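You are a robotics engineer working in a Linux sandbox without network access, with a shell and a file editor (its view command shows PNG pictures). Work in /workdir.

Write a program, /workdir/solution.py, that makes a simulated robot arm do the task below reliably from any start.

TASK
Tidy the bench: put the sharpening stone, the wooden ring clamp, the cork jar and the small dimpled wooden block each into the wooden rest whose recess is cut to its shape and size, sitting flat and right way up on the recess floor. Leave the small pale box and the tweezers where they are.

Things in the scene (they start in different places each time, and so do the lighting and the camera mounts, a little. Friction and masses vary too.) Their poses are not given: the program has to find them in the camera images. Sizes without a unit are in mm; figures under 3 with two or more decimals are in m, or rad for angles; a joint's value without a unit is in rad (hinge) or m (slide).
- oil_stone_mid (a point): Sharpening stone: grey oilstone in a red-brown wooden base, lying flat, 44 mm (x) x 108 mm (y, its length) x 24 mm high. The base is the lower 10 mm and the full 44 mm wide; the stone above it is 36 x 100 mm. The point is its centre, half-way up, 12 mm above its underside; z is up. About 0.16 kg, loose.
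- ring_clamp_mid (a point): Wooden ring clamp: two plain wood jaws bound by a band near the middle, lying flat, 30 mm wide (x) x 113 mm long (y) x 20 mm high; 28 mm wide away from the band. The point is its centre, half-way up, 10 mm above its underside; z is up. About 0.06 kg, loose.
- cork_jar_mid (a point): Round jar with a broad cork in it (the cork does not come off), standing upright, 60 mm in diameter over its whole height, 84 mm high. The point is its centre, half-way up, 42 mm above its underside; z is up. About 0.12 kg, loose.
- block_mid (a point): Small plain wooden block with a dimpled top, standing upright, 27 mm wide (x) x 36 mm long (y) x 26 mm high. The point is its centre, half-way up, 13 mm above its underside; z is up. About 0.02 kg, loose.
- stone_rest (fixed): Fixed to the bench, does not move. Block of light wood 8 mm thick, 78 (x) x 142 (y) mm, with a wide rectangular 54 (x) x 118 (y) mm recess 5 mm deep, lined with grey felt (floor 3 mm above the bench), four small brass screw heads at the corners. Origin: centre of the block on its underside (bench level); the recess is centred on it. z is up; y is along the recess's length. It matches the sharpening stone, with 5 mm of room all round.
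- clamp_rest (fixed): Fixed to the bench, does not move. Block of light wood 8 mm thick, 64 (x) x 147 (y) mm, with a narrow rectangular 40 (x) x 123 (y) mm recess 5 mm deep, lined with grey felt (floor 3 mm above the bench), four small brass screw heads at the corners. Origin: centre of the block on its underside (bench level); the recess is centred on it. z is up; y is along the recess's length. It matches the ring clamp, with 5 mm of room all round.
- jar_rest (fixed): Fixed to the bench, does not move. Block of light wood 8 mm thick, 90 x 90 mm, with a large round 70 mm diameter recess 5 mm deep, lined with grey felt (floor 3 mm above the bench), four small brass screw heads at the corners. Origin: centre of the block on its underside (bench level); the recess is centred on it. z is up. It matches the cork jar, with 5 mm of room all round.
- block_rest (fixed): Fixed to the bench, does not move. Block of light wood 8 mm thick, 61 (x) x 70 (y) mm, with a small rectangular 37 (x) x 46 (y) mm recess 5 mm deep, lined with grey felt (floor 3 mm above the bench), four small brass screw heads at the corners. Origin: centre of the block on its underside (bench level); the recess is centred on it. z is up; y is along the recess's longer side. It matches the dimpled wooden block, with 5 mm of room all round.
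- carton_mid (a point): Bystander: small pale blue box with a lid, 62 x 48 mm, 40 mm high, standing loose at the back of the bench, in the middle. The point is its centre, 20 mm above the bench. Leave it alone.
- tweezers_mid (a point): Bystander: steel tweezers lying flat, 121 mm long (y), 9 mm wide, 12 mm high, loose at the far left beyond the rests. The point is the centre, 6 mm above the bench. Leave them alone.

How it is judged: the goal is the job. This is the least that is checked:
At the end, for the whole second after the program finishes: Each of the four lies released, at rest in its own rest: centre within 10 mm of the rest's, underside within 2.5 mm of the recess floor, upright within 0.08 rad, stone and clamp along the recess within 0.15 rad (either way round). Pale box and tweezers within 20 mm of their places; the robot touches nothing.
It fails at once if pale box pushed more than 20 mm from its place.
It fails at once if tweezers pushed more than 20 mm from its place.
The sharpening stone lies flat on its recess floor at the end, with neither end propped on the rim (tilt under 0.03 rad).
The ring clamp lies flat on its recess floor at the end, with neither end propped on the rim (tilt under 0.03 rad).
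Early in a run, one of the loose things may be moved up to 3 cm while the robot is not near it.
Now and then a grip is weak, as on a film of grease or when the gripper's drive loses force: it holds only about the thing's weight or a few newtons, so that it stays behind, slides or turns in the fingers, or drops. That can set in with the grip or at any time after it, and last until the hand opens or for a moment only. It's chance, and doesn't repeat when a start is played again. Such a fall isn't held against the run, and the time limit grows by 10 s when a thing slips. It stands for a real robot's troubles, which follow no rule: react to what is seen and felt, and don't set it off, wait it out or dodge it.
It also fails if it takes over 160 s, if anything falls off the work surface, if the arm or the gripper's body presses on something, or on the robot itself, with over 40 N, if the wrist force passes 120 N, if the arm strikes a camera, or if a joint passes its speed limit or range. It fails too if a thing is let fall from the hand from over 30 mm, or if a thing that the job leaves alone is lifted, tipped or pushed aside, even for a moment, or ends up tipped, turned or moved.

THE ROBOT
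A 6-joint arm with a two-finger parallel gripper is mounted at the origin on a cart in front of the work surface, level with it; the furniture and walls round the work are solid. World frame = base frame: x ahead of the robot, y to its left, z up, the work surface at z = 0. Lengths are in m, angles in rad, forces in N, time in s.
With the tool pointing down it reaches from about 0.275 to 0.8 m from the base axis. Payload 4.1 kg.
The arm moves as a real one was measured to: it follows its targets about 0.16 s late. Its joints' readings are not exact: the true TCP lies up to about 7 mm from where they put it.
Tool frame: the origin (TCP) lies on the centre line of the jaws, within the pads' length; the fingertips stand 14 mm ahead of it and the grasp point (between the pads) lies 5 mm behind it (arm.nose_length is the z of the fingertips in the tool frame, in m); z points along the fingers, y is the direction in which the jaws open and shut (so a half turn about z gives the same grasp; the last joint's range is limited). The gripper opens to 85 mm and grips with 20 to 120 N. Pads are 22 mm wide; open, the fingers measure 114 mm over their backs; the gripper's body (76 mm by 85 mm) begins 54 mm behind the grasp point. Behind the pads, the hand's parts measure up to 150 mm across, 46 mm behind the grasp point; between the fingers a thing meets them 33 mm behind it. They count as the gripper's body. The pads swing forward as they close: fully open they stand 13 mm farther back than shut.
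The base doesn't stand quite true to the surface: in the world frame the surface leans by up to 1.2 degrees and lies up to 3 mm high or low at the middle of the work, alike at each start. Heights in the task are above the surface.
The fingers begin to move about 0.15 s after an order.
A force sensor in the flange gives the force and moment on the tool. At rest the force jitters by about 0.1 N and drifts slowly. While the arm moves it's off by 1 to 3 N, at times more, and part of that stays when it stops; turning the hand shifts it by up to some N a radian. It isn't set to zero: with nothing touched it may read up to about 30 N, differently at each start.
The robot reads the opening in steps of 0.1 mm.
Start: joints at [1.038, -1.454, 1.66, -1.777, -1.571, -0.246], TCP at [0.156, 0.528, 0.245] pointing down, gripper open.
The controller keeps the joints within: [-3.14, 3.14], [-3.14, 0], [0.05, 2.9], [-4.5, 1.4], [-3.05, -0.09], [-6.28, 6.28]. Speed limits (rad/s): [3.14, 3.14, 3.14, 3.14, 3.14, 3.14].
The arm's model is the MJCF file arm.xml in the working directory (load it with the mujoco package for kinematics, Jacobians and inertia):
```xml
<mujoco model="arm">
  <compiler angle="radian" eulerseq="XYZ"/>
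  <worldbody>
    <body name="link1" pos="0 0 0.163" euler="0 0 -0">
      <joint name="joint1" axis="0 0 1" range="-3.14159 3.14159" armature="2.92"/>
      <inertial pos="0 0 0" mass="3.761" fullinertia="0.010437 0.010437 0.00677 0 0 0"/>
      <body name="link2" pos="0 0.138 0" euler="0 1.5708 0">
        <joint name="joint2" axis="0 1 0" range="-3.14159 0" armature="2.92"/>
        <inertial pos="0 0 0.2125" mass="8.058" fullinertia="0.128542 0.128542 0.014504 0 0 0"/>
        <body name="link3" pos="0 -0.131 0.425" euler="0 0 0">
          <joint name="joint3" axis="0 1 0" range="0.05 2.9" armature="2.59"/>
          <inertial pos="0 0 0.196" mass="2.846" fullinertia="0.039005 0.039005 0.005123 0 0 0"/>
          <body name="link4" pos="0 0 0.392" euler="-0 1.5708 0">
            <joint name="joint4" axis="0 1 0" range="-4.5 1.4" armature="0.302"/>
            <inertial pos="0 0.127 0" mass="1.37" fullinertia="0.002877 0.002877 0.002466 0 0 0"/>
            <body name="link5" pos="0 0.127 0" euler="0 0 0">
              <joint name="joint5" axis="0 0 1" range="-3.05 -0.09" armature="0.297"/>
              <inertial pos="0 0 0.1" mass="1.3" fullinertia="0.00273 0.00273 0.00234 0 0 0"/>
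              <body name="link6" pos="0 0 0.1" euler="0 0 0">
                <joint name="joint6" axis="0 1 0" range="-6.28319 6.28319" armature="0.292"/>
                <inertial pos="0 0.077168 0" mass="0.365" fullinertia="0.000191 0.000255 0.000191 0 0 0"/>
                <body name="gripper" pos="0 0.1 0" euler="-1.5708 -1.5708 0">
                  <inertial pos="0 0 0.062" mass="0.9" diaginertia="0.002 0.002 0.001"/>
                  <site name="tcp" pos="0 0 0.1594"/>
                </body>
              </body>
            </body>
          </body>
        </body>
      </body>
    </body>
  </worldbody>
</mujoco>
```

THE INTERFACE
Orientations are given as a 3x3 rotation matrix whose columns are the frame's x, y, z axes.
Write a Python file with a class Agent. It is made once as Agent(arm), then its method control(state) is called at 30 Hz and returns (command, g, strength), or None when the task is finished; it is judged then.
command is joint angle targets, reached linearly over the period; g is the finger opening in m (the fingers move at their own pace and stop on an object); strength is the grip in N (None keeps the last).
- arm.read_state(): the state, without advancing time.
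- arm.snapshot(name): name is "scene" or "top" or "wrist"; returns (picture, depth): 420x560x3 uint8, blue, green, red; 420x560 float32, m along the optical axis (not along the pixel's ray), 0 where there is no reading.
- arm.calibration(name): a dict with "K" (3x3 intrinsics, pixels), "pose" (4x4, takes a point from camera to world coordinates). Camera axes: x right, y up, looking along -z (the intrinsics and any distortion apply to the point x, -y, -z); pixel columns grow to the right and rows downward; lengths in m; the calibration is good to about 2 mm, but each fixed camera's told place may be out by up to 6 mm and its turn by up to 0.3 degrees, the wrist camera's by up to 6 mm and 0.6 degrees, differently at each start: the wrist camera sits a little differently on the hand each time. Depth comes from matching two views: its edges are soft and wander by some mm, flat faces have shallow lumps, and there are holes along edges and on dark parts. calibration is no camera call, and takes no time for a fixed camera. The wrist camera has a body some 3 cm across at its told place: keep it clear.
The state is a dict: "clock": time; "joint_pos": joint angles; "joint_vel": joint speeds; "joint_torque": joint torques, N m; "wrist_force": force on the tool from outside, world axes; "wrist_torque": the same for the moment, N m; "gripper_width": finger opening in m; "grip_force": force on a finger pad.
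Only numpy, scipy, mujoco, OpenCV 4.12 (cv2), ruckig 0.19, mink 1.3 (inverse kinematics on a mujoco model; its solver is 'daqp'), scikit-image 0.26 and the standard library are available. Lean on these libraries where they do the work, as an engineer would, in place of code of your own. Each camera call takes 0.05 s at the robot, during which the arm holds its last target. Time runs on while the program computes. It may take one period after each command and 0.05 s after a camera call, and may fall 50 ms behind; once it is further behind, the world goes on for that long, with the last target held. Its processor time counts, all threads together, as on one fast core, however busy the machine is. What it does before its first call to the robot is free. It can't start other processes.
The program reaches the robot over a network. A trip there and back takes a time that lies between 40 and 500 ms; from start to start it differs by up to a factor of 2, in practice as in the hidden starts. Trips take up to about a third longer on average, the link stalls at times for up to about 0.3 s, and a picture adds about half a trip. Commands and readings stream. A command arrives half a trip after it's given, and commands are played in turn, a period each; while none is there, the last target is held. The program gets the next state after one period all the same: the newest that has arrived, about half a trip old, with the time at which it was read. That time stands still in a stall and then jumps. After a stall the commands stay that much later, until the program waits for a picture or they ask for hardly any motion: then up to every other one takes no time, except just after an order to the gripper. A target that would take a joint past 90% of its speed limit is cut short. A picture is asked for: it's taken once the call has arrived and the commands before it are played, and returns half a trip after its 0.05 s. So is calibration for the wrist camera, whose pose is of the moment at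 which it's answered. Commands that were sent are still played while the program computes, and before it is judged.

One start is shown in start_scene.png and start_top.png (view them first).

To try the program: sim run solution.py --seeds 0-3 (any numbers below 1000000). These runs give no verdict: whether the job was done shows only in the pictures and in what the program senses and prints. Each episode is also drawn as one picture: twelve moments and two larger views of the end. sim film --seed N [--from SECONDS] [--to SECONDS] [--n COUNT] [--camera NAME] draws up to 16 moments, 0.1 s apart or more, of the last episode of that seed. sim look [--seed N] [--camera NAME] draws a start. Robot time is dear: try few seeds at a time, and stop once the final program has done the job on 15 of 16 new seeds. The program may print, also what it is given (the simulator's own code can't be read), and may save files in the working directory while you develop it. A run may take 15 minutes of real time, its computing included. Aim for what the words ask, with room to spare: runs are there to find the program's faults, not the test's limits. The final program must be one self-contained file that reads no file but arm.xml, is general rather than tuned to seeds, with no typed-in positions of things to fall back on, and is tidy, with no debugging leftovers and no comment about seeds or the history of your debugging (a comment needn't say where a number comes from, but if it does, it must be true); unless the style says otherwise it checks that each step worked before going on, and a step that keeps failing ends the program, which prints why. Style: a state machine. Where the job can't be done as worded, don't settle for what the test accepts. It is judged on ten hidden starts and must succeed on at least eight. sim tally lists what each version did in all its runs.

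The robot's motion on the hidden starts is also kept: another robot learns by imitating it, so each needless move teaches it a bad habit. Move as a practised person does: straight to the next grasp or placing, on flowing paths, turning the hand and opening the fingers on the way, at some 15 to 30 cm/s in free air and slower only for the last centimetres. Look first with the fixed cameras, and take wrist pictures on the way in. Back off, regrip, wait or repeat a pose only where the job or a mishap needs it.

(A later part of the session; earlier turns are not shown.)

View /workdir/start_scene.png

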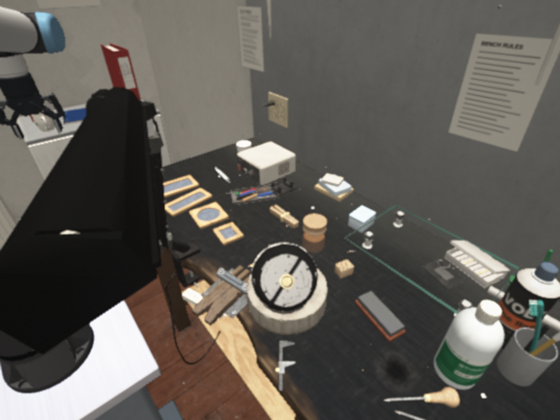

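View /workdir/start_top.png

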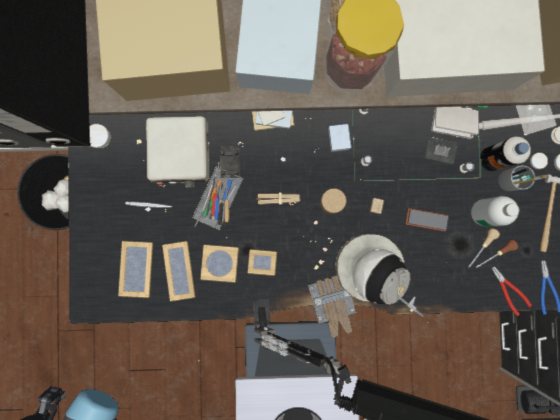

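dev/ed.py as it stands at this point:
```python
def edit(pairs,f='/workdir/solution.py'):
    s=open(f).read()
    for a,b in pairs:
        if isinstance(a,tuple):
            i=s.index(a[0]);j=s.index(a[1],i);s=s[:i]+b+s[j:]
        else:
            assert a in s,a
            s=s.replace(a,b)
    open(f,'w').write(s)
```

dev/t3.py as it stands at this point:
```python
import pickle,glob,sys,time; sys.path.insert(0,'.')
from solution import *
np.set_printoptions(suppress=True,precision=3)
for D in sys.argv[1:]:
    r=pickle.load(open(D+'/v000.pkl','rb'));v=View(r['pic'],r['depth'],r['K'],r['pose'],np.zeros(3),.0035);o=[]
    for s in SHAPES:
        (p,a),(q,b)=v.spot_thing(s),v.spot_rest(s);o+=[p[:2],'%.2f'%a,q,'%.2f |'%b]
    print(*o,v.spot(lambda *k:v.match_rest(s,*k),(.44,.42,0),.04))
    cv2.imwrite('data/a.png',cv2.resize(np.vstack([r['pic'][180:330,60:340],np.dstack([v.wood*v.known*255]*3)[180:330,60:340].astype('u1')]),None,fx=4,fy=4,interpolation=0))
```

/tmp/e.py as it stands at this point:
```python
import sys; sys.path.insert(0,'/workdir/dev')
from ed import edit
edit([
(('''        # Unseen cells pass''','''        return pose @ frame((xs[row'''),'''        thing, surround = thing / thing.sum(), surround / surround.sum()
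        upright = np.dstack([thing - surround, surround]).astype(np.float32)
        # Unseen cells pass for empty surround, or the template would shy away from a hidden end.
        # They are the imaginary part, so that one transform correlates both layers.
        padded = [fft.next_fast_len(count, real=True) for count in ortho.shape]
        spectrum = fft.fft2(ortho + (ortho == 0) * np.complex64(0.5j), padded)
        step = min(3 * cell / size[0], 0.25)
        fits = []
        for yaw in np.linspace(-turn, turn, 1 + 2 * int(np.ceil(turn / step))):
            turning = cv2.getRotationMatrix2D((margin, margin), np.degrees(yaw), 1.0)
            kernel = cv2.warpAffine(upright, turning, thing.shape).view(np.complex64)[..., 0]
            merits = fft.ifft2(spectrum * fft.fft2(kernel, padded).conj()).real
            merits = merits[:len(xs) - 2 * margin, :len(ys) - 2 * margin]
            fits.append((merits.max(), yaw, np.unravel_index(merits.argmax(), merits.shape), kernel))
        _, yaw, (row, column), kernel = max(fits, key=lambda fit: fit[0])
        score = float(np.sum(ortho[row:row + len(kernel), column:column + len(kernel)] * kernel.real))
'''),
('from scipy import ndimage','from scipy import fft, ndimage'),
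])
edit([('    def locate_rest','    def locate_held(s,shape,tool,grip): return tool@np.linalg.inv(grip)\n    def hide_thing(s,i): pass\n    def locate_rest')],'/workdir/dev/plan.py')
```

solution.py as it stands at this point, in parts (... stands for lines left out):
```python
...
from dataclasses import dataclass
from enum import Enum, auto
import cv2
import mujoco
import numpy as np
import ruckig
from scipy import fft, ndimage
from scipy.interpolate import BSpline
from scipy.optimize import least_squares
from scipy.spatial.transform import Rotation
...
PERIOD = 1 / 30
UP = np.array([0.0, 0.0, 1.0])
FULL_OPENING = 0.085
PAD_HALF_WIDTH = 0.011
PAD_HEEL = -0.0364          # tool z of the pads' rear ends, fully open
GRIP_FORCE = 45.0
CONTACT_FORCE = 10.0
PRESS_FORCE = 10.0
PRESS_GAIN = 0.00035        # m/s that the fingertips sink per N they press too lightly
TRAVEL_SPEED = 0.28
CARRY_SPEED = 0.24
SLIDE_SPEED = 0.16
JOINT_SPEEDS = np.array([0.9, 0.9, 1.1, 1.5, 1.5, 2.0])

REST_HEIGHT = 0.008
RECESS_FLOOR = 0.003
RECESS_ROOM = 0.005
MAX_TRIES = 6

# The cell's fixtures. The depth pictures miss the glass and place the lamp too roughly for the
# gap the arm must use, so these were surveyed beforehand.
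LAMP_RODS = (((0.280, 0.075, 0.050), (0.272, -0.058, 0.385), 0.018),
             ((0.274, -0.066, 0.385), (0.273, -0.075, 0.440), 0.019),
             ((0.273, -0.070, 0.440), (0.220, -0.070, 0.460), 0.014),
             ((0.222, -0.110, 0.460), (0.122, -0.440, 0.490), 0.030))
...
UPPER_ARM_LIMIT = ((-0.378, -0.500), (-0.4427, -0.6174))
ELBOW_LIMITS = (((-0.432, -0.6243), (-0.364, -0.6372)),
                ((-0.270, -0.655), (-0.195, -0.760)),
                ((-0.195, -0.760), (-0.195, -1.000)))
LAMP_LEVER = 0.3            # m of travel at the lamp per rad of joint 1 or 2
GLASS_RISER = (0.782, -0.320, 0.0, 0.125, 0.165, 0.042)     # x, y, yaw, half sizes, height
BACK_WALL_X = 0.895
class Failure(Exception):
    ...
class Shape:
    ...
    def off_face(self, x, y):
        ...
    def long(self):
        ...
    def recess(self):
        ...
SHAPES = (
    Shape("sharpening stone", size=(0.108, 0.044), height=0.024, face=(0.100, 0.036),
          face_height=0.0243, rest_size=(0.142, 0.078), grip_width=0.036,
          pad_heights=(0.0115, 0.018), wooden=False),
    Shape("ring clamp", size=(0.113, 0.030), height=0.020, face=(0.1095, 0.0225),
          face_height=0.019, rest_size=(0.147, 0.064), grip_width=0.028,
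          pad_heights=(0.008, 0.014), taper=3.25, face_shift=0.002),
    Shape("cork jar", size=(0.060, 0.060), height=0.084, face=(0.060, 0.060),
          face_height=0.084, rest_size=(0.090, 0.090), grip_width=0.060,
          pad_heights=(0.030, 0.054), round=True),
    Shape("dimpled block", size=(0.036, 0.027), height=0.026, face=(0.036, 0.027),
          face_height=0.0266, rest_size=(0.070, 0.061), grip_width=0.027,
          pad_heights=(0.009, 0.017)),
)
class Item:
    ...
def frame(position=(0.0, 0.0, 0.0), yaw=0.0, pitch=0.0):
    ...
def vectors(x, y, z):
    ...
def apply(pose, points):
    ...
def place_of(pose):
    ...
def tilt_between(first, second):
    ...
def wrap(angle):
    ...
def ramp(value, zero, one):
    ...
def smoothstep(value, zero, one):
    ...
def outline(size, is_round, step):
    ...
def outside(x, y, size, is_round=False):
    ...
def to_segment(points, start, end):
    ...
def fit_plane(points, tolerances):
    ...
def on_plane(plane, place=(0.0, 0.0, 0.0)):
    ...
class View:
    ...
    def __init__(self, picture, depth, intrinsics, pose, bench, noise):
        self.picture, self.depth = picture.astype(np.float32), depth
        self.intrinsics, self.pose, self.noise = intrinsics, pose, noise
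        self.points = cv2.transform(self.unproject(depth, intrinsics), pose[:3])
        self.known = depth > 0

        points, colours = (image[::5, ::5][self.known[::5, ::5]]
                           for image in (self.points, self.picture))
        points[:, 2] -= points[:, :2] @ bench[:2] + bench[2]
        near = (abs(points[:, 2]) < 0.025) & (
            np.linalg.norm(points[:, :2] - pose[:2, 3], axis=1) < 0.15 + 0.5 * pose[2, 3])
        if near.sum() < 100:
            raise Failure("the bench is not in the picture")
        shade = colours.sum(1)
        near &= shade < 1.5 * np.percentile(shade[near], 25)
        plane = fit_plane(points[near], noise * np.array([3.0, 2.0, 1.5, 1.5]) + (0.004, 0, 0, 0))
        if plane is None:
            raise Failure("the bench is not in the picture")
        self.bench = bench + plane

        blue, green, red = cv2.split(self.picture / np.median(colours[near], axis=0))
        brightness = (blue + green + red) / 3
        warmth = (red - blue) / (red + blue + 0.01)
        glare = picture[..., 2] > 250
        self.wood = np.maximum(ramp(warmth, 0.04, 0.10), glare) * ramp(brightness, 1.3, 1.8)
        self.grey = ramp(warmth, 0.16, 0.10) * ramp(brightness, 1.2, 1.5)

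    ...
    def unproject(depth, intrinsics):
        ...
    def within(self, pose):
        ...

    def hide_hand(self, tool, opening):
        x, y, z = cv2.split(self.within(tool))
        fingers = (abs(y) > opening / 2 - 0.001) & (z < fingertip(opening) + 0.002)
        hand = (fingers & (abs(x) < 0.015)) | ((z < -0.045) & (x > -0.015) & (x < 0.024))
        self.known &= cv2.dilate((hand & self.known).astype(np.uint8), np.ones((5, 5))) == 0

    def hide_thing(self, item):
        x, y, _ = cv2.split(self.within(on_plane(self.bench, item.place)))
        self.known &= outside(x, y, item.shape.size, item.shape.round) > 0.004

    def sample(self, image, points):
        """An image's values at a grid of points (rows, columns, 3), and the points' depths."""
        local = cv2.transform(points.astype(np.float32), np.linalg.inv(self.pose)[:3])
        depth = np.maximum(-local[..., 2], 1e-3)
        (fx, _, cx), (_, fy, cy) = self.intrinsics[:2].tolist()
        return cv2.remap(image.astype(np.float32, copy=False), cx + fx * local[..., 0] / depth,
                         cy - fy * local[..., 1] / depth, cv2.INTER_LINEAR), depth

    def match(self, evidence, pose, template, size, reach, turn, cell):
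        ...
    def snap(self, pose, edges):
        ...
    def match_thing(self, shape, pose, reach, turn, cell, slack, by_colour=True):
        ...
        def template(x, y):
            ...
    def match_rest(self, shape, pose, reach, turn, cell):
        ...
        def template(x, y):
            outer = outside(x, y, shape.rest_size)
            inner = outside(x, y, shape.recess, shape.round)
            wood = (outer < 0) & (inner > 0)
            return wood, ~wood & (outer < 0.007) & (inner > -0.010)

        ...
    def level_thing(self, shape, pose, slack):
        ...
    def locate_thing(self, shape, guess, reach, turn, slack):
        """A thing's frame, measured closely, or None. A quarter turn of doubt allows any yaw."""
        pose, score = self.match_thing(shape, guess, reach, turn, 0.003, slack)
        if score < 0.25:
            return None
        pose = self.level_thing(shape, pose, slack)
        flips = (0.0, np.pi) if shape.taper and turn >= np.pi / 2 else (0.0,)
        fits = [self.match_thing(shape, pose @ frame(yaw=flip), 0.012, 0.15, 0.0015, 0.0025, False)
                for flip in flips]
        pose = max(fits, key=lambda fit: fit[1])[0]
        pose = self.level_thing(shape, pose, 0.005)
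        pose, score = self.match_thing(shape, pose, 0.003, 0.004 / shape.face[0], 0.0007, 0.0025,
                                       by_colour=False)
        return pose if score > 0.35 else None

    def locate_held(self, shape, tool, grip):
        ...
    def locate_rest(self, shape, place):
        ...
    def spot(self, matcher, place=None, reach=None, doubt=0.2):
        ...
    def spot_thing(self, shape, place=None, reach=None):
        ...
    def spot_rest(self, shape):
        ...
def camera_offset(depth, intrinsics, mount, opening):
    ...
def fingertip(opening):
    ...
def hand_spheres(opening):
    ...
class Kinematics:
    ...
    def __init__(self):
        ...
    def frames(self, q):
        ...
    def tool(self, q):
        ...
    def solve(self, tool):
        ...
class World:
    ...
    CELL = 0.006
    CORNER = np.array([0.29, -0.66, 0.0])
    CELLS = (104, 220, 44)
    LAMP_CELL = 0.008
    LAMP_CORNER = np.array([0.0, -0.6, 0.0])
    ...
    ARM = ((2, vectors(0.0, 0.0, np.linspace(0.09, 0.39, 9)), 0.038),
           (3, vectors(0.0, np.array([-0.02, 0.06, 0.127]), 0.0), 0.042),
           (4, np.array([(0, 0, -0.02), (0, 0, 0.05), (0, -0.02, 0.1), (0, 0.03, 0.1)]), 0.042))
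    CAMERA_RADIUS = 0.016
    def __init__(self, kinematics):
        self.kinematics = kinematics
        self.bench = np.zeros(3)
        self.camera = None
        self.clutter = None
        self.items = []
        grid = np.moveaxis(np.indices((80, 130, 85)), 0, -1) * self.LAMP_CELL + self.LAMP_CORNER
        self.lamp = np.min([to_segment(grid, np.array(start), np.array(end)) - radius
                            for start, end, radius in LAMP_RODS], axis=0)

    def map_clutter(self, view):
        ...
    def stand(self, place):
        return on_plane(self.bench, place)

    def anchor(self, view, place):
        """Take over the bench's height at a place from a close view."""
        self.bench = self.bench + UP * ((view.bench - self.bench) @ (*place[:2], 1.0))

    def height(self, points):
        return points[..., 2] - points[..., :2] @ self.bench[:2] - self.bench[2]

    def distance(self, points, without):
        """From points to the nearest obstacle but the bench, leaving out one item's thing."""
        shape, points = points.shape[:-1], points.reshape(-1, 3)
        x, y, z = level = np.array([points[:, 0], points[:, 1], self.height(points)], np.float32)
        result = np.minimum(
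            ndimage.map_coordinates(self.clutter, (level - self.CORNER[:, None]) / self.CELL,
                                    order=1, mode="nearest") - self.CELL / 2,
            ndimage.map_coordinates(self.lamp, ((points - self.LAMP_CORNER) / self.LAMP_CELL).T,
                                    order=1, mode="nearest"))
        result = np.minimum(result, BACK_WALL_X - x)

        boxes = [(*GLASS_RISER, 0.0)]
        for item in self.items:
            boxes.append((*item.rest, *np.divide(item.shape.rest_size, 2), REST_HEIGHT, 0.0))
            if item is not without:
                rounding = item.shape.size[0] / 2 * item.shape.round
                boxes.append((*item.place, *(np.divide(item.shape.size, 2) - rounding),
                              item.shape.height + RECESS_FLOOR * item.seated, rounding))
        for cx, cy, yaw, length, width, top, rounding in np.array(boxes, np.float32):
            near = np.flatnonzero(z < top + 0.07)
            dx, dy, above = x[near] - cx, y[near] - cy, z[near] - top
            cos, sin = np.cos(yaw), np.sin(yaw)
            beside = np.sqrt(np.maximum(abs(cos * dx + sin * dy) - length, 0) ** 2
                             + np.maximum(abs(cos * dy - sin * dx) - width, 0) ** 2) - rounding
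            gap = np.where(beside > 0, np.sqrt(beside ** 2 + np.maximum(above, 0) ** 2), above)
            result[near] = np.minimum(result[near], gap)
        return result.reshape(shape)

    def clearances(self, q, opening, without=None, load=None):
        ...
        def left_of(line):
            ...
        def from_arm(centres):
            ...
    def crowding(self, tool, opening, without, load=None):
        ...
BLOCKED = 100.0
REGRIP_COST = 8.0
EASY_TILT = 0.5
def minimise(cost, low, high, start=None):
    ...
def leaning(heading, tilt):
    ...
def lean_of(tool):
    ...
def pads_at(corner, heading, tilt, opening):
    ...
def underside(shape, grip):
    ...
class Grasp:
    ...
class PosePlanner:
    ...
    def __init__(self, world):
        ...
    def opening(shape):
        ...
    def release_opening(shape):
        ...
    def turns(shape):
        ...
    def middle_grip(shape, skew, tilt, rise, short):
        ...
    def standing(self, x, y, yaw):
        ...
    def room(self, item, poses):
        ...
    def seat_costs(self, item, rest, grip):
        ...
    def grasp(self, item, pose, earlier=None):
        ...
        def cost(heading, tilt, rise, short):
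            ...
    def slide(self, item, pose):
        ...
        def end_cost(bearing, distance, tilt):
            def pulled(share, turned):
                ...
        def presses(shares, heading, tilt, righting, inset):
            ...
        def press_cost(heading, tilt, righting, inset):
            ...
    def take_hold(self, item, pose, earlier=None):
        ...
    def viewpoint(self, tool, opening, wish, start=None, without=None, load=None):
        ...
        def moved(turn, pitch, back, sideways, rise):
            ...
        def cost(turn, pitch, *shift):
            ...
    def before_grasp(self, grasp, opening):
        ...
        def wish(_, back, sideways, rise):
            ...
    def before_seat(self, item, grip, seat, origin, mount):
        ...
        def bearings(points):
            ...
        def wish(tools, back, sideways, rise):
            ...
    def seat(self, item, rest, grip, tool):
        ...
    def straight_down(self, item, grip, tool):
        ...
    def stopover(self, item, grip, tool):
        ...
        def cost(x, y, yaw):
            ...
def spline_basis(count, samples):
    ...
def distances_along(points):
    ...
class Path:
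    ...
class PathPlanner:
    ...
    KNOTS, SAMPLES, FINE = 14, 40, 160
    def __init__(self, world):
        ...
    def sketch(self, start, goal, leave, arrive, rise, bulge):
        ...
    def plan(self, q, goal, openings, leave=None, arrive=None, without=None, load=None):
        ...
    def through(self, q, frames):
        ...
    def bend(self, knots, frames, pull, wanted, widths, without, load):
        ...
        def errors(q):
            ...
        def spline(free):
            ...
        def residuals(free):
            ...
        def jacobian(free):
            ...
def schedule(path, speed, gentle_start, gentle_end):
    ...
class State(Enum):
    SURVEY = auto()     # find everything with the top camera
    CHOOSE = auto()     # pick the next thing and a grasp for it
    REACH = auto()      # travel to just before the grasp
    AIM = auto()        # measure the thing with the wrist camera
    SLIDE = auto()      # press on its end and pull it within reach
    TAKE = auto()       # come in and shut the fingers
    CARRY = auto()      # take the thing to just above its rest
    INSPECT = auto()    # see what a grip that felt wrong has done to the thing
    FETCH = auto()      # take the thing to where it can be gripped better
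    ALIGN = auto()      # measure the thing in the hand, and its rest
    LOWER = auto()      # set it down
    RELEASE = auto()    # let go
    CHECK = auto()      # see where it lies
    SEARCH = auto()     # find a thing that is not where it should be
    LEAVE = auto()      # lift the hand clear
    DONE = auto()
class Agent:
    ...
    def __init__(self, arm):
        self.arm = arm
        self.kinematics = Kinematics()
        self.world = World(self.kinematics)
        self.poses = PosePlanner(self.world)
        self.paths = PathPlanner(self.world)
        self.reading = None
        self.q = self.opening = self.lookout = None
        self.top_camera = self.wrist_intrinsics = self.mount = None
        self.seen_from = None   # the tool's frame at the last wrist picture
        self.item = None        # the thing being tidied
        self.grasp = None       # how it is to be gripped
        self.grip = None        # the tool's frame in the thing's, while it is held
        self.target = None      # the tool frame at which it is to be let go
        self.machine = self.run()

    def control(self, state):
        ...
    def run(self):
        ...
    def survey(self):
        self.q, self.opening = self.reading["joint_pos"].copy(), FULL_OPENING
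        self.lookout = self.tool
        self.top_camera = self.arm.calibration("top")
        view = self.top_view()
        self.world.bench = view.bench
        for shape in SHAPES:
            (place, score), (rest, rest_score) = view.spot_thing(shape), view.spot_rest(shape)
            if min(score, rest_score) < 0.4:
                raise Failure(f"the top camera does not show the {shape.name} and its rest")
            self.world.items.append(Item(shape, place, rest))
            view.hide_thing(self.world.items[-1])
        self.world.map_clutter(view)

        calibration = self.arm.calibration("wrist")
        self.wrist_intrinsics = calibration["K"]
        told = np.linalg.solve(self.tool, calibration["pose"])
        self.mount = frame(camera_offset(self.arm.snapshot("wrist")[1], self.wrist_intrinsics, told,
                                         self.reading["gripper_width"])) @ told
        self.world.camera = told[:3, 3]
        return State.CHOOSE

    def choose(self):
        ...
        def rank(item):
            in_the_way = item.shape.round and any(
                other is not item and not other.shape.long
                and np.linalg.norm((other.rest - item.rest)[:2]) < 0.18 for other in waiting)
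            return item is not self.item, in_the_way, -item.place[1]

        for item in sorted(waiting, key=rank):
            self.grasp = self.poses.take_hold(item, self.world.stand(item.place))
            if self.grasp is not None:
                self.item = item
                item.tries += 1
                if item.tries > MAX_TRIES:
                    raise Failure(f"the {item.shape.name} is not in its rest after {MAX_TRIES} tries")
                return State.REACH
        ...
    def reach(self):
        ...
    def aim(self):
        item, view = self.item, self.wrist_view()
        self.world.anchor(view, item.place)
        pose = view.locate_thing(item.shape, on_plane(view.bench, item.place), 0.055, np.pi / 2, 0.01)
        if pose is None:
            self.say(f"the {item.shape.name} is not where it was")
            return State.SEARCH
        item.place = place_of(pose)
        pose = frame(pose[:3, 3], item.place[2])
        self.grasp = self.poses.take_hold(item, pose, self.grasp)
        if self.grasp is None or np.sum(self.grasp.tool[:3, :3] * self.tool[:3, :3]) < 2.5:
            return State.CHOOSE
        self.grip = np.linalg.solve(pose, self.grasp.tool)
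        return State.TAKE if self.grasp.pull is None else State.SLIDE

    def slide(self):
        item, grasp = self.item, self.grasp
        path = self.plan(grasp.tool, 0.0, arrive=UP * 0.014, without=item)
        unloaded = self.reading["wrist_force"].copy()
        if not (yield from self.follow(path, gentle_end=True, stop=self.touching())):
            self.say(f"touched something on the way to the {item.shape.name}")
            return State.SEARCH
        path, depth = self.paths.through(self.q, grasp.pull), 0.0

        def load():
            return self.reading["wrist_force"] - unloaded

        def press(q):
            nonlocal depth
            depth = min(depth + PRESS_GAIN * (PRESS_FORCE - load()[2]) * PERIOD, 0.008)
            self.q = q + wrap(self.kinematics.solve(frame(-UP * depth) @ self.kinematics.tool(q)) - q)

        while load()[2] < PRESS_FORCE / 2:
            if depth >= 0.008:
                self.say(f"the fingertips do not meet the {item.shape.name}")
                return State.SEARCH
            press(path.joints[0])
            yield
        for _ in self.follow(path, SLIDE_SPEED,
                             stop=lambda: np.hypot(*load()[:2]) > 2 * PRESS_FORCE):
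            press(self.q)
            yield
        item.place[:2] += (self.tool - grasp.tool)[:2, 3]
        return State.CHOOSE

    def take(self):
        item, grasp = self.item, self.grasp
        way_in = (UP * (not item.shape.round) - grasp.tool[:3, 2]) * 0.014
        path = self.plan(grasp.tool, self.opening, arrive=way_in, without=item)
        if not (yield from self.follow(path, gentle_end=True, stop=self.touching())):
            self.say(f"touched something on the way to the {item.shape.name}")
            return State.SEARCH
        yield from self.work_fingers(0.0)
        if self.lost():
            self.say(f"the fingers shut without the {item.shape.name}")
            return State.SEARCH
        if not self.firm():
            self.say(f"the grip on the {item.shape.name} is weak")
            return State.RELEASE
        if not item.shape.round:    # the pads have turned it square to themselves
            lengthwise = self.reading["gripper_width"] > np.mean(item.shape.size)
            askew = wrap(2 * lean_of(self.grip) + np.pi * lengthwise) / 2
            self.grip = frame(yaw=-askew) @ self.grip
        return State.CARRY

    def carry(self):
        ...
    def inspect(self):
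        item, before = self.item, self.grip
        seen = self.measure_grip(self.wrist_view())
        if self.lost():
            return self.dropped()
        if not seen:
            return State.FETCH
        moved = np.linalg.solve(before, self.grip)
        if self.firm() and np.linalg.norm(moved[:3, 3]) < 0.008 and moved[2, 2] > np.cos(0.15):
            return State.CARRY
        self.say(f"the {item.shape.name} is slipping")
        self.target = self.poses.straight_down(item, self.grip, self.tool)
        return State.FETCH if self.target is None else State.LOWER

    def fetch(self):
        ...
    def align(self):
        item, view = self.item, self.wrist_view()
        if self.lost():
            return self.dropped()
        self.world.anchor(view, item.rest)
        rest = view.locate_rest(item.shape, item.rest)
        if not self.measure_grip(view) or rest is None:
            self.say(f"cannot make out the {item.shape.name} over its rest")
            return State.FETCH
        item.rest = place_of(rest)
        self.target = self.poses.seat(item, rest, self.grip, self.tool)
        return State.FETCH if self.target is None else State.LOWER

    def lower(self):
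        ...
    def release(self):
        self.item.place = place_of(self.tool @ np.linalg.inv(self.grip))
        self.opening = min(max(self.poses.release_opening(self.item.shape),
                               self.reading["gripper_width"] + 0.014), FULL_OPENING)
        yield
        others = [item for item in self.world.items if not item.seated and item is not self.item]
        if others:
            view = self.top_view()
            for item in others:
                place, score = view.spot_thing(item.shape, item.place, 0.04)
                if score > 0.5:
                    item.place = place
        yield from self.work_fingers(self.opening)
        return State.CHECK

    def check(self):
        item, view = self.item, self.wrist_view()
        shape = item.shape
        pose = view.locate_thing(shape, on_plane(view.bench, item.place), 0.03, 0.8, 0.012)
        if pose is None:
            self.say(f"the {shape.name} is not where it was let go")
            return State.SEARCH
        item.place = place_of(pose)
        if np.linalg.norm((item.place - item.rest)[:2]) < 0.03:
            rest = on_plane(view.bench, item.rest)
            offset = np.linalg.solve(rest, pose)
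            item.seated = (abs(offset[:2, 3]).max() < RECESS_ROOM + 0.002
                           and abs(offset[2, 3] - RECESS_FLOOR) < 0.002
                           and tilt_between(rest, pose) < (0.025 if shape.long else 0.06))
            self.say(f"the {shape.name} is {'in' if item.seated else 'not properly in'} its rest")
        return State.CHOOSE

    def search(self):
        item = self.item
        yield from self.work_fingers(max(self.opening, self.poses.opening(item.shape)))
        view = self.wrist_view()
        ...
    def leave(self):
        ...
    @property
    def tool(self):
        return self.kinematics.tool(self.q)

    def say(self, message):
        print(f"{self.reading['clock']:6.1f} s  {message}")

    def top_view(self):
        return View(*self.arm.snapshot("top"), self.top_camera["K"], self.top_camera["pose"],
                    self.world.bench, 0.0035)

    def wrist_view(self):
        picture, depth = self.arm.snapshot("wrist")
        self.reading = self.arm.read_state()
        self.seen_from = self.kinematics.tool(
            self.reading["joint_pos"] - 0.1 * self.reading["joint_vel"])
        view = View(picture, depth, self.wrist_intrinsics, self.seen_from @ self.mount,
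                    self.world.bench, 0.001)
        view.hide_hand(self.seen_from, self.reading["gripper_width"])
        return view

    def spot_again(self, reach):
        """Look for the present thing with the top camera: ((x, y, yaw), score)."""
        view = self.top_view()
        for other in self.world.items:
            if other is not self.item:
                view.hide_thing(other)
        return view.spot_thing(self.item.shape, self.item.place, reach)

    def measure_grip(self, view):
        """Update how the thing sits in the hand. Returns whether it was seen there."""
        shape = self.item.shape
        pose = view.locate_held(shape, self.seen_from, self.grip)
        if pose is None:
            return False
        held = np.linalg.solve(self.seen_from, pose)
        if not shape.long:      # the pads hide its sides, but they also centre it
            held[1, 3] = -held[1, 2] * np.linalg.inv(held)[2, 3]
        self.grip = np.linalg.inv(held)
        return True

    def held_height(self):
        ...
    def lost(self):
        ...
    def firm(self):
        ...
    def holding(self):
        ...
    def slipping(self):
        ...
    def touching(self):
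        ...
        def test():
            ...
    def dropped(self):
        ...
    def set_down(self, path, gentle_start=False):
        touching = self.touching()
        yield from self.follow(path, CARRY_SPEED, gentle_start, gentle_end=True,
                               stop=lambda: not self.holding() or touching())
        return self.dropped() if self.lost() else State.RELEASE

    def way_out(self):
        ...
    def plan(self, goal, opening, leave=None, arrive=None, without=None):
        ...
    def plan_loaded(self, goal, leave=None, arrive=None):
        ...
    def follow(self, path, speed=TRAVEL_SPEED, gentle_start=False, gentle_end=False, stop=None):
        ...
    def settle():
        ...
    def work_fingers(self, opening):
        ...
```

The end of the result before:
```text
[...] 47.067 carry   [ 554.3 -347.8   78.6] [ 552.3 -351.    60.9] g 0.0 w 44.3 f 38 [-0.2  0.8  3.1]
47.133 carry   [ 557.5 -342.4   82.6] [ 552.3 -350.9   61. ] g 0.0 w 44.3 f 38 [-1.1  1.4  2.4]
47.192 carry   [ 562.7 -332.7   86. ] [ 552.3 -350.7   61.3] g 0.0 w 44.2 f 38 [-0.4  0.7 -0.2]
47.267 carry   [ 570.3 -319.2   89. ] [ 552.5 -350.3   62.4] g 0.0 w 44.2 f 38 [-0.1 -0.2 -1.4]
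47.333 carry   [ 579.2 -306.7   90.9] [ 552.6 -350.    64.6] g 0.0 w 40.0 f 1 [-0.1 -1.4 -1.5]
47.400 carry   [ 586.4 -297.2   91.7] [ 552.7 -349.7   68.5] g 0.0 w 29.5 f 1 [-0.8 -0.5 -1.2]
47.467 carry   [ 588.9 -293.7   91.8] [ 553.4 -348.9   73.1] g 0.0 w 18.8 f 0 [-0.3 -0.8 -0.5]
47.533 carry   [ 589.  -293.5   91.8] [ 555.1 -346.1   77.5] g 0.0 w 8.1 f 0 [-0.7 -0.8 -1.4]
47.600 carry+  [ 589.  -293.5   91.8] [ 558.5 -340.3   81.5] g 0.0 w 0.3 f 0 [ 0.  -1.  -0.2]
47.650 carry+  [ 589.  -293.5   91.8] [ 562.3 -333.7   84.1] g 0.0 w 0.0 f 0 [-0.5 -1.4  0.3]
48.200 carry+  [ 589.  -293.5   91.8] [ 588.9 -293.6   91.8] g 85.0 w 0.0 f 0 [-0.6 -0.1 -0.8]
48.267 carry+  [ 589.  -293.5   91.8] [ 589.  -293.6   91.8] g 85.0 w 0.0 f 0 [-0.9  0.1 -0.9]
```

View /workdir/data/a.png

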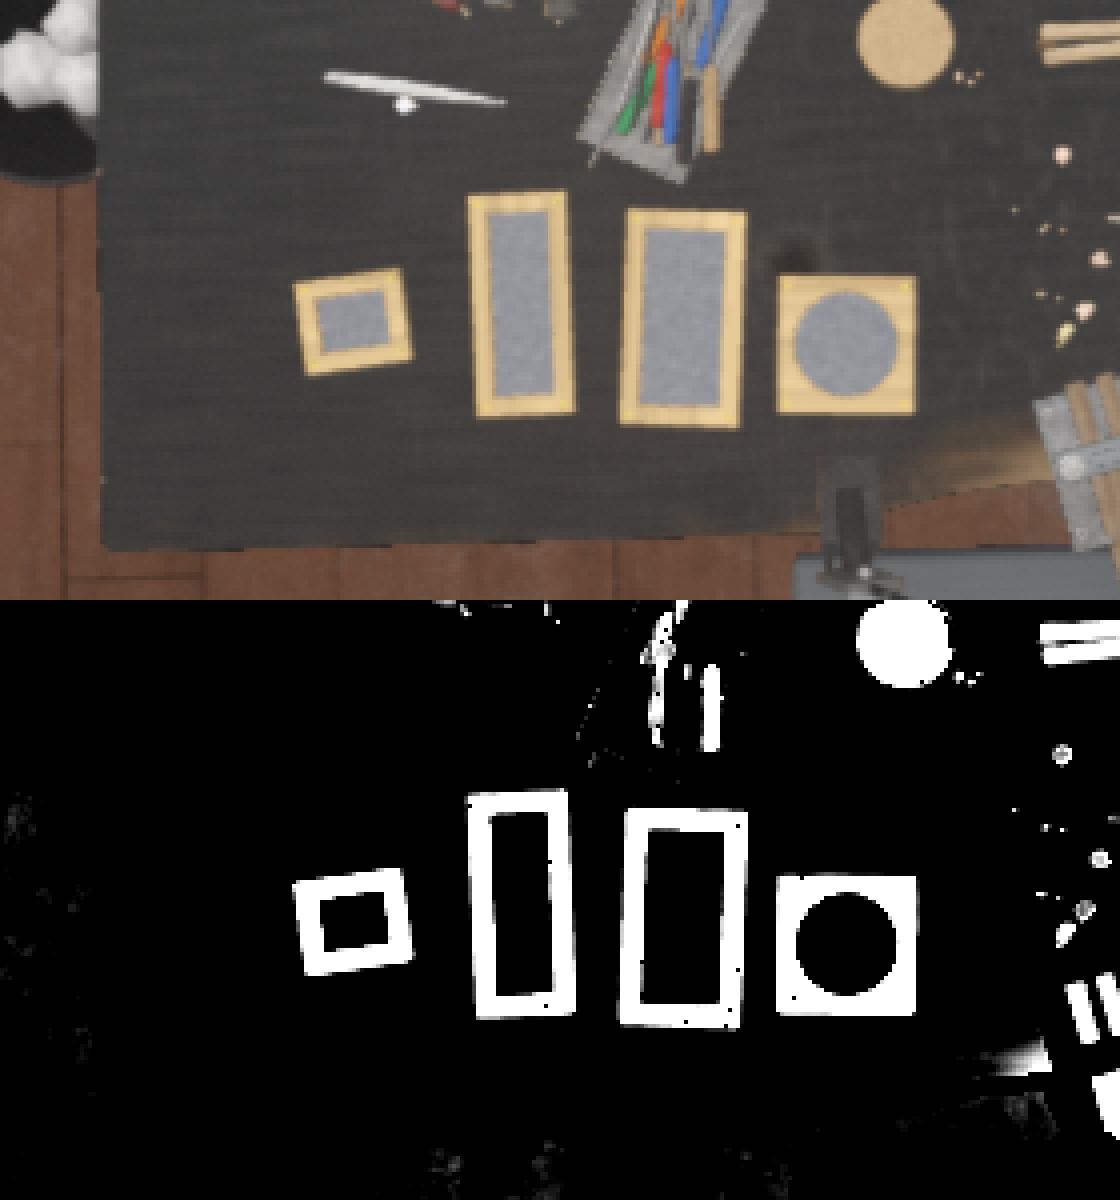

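```bash
cd /workdir && cat > /tmp/e.py <<'E'
import sys; sys.path.insert(0,'/workdir/dev')
from ed import edit
edit([
('MAX_TRIES = 6','MAX_TRIES = 8'),
('''        self.known = depth > 0
''','''        self.known = depth > 0
        self.behind_hand = False
'''),
('''np.ones((5, 5))) == 0

''','''np.ones((5, 5))) == 0
        self.behind_hand = True

'''),
(('    def hide_thing(self','    def sample('),'''    def hide(self, place, size, is_round, height):
        x, y, z = cv2.split(self.within(on_plane(self.bench, place)))
        self.known &= (outside(x, y, size, is_round) > 0.004) | (z > height + 3 * self.noise)

    def hide_thing(self, item):
        self.hide(item.place, item.shape.size, item.shape.round, item.shape.height + RECESS_FLOOR)

    def hide_rest(self, item):
        self.hide(item.rest, item.shape.rest_size, False, REST_HEIGHT)

'''),
('''        # Unseen cells pass for empty surround, or the template would shy away from a hidden end.
        # They are the imaginary part, so that one transform correlates both layers.
''','''        # Cells behind the hand pass for empty surround, or the template would shy away from a
        # hidden end. They are the imaginary part, so that one transform correlates both layers.
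'''),
('np.complex64(0.5j), padded)','np.complex64(0.5j * self.behind_hand), padded)'),
('''            wood = (outer < 0) & (inner > 0)
            return wood, ~wood & (outer < 0.007) & (inner > -0.010)''','''            wood = ramp(np.maximum(outer, -inner), cell / 2, -cell / 2)
            return wood, (1 - wood) * (outer < 0.007) * (inner > -0.010)'''),
('''        return pose if score > 0.35 else None''','''        sunk = self.bench @ (*pose[:2, 3], 1.0) - pose[2, 3]
        return pose if score > 0.35 and sunk < 0.003 else None'''),
('''            view.hide_thing(self.world.items[-1])
''','''            view.hide_thing(self.world.items[-1])
            view.hide_rest(self.world.items[-1])
'''),
('''        self.clutter = None
''','''        self.clutter, self.clutter_corner = None, self.CORNER.copy()
'''),
('(level - self.CORNER[:, None]) / self.CELL,','(level - self.clutter_corner[:, None]) / self.CELL,'),
('''    def height(self, points):''','''    def correct(self, shift):
        """Shift all that only the top camera has placed."""
        self.clutter_corner[:2] += shift
        for item in self.items:
            if not item.seated:
                item.place[:2] += shift
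                item.rest[:2] += shift

    def height(self, points):'''),
('''        item.rest = place_of(rest)
''','''        shift = rest[:2, 3] - item.rest[:2]
        self.top_pose = frame((*shift, 0.0)) @ self.top_pose
        self.world.correct(shift)
        item.rest = place_of(rest)
'''),
('self.top_camera = self.wrist_intrinsics = self.mount = None','self.top_intrinsics = self.top_pose = self.wrist_intrinsics = self.mount = None'),
('''        self.top_camera = self.arm.calibration("top")
''','''        calibration = self.arm.calibration("top")
        self.top_intrinsics, self.top_pose = calibration["K"], calibration["pose"]
'''),
('''self.top_camera["K"], self.top_camera["pose"],
                    self.world.bench, 0.0035)''','''self.top_intrinsics, self.top_pose,
                    self.world.bench, noise=0.0035)'''),
('''self.world.bench, 0.001)
        view.hide_hand(self.seen_from, self.reading["gripper_width"])
        return view
''','''self.world.bench, noise=0.001)
        view.hide_hand(self.seen_from, self.reading["gripper_width"])
        return self.without_others(view)

    def without_others(self, view):
        for other in self.world.items:
            if other is not self.item:
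                view.hide_thing(other)
        return view
'''),
(('''        view = self.top_view()
        for other in''','''    def measure_grip'''),'''        view = self.without_others(self.top_view())
        return view.spot_thing(self.item.shape, self.item.place, reach)

'''),
('''                item.tries += 1
                if item.tries > MAX_TRIES:
                    raise Failure(f"the {item.shape.name} is not in its rest after {MAX_TRIES} tries")
''','''                self.count_try()
'''),
('''    def top_view(self):''','''    def count_try(self):
        self.item.tries += 1
        if self.item.tries > MAX_TRIES:
            raise Failure(f"the {self.item.shape.name} is not in its rest after {MAX_TRIES} tries")

    def top_view(self):'''),
(('''        item.place = place_of(pose)
        pose = frame(pose[:3, 3], item.place[2])''','    def slide(self):'),'''        if not self.refine_grasp(pose) or self.turn_to_grasp() > 0.7:
            return State.CHOOSE
        return State.TAKE if self.grasp.pull is None else State.SLIDE

'''),
('''    def spot_again(''','''    def refine_grasp(self, pose):
        """Fit the grasp to the thing's measured frame. Returns whether there is one."""
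        self.item.place = place_of(pose)
        pose = frame(pose[:3, 3], self.item.place[2])
        self.grasp = self.poses.take_hold(self.item, pose, self.grasp)
        if self.grasp is not None:
            self.grip = np.linalg.solve(pose, self.grasp.tool)
        return self.grasp is not None

    def way_to_grasp(self):
        return np.linalg.norm((self.grasp.tool - self.tool)[:3, 3])

    def turn_to_grasp(self):
        return Rotation.from_matrix(self.tool[:3, :3].T @ self.grasp.tool[:3, :3]).magnitude()

    def spot_again('''),
('''        path = self.plan(grasp.tool, self.opening, arrive=way_in, without=item)
''','''        path = self.plan(grasp.tool, self.opening, without=item,
                         arrive=way_in if self.way_to_grasp() > REGRIP_RANGE else None)
'''),
('MAX_TRIES = 8','MAX_TRIES = 8\nREGRIP_RANGE = 0.02         # fingers this near their grasp shut again without backing off'),
('''        item, before = self.item, self.grip
''','''        item, before = self.item, self.grip
        self.count_try()
'''),
('''        return self.dropped() if self.lost() else State.RELEASE
''','''        if self.lost():
            return self.dropped()
        return State.RELEASE if self.held_height() < 0.02 else State.INSPECT
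'''),
(''''not properly in'} its rest")
        return State.CHOOSE
''',''''not properly in'} its rest")
        if (not item.seated and self.refine_grasp(pose) and self.grasp.pull is None
                and self.way_to_grasp() < REGRIP_RANGE and self.turn_to_grasp() < 0.25):
            self.count_try()
            return State.TAKE
        return State.CHOOSE
'''),
])
edit([('    def hide_thing','    def hide_rest(s,i): pass\n    def hide_thing')],'/workdir/dev/plan.py')
E
python /tmp/e.py; export OMP_NUM_THREADS=1; cat > dev/t3.py <<'E'
import pickle,glob,sys,time; sys.path.insert(0,'.')
from solution import *
np.set_printoptions(suppress=True,precision=3)
M=View.match;sc=[]
def m(*a,**k): r=M(*a,**k);sc.append(r[1]);return r
View.match=m
for f in sorted(glob.glob('data/r2*/v000.pkl')):
    r=pickle.load(open(f,'rb'));v=View(r['pic'],r['depth'],r['K'],r['pose'],np.zeros(3),.0035);o=[]
    for s in SHAPES:
        sc.clear();(p,a),(q,b)=v.spot_thing(s),v.spot_rest(s);it=Item(s,p,q);v.hide_thing(it);v.hide_rest(it);v.spot_thing(s);v.spot_rest(s)
        o+=[np.array(sc)[[0,1,4,2,3,6]].round(2)]
    print(f[5:14],*o)
E
python dev/t3.py; grep -h -e 'take cork' -e 'carry cork' data/run_100-103.txt
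```

```text
r20869414 [0.8  0.85 0.34 0.59 0.76 0.32] [0.69 0.73 0.38 0.62 0.73 0.34] [0.77 0.76 0.34 0.68 0.74 0.16] [0.64 0.67 0.45 0.76 0.74 0.2 ]
r20869654 [0.81 0.86 0.37 0.62 0.78 0.3 ] [0.6  0.62 0.35 0.59 0.74 0.34] [0.68 0.68 0.32 0.65 0.73 0.15] [0.66 0.71 0.46 0.69 0.77 0.22]
r21579481 [0.77 0.83 0.37 0.61 0.77 0.33] [0.75 0.73 0.37 0.61 0.74 0.3 ] [0.55 0.56 0.37 0.68 0.72 0.16] [0.69 0.72 0.46 0.63 0.74 0.23]
r21579684 [0.77 0.84 0.38 0.65 0.82 0.27] [0.65 0.71 0.34 0.61 0.78 0.32] [0.73 0.73 0.3  0.7  0.78 0.17] [0.68 0.7  0.48 0.74 0.81 0.19]
r21579831 [0.75 0.83 0.31 0.69 0.74 0.31] [0.71 0.75 0.36 0.63 0.73 0.29] [0.73 0.73 0.34 0.64 0.72 0.18] [0.71 0.72 0.44 0.62 0.77 0.23]
r21579957 [0.78 0.86 0.37 0.64 0.78 0.28] [0.7  0.73 0.31 0.69 0.77 0.28] [0.64 0.64 0.38 0.71 0.79 0.16] [0.53 0.55 0.49 0.6  0.78 0.21]
      44.5 take cork  -> [ 0.5522 -0.351   0.0606] az 40 tilt 71 w 0.0850 cost 10.9 [0.6924 1.2407 0.0486 0.0308]
      46.6 carry cork  -> [0.5965 0.0605 0.097 ] az 36 tilt 61 w 0.0443
      51.0 take cork  -> [ 0.5475 -0.3521  0.0551] az 40 tilt 71 w 0.0850 cost 11.2 [0.691  1.2427 0.0439 0.0301]
      53.1 carry cork  -> [0.5818 0.0713 0.086 ] az 41 tilt 60 w 0.0450
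      22.1 take cork  -> [ 0.6041 -0.1104  0.0673] az 55 tilt 41 w 0.0850 cost 0.1 [0.9629 0.715  0.054  0.0008]
      23.8 carry cork  -> [0.4952 0.2043 0.0959] az 52 tilt 38 w 0.0570
       4.3 take cork  -> [0.6259 0.0286 0.0675] az 54 tilt 54 w 0.0850 cost 0.6 [0.9443 0.9385 0.0531 0.0006]
       6.0 carry cork  -> [0.5324 0.0786 0.0945] az -5 tilt 52 w 0.0570
       9.7 take cork  -> [0.6271 0.0304 0.0687] az 54 tilt 54 w 0.0850 cost 0.6 [0.9446 0.9441 0.0538 0.0002]
      11.4 carry cork  -> [0.5313 0.0634 0.0967] az -7 tilt 53 w 0.0565
      24.0 take cork  -> [0.6382 0.0273 0.0677] az 46 tilt 29 w 0.0850 cost 0.0 [0.7961 0.4998 0.054  0.    ]
      25.6 carry cork  -> [0.4784 0.3143 0.0976] az 43 tilt 27 w 0.0564
```

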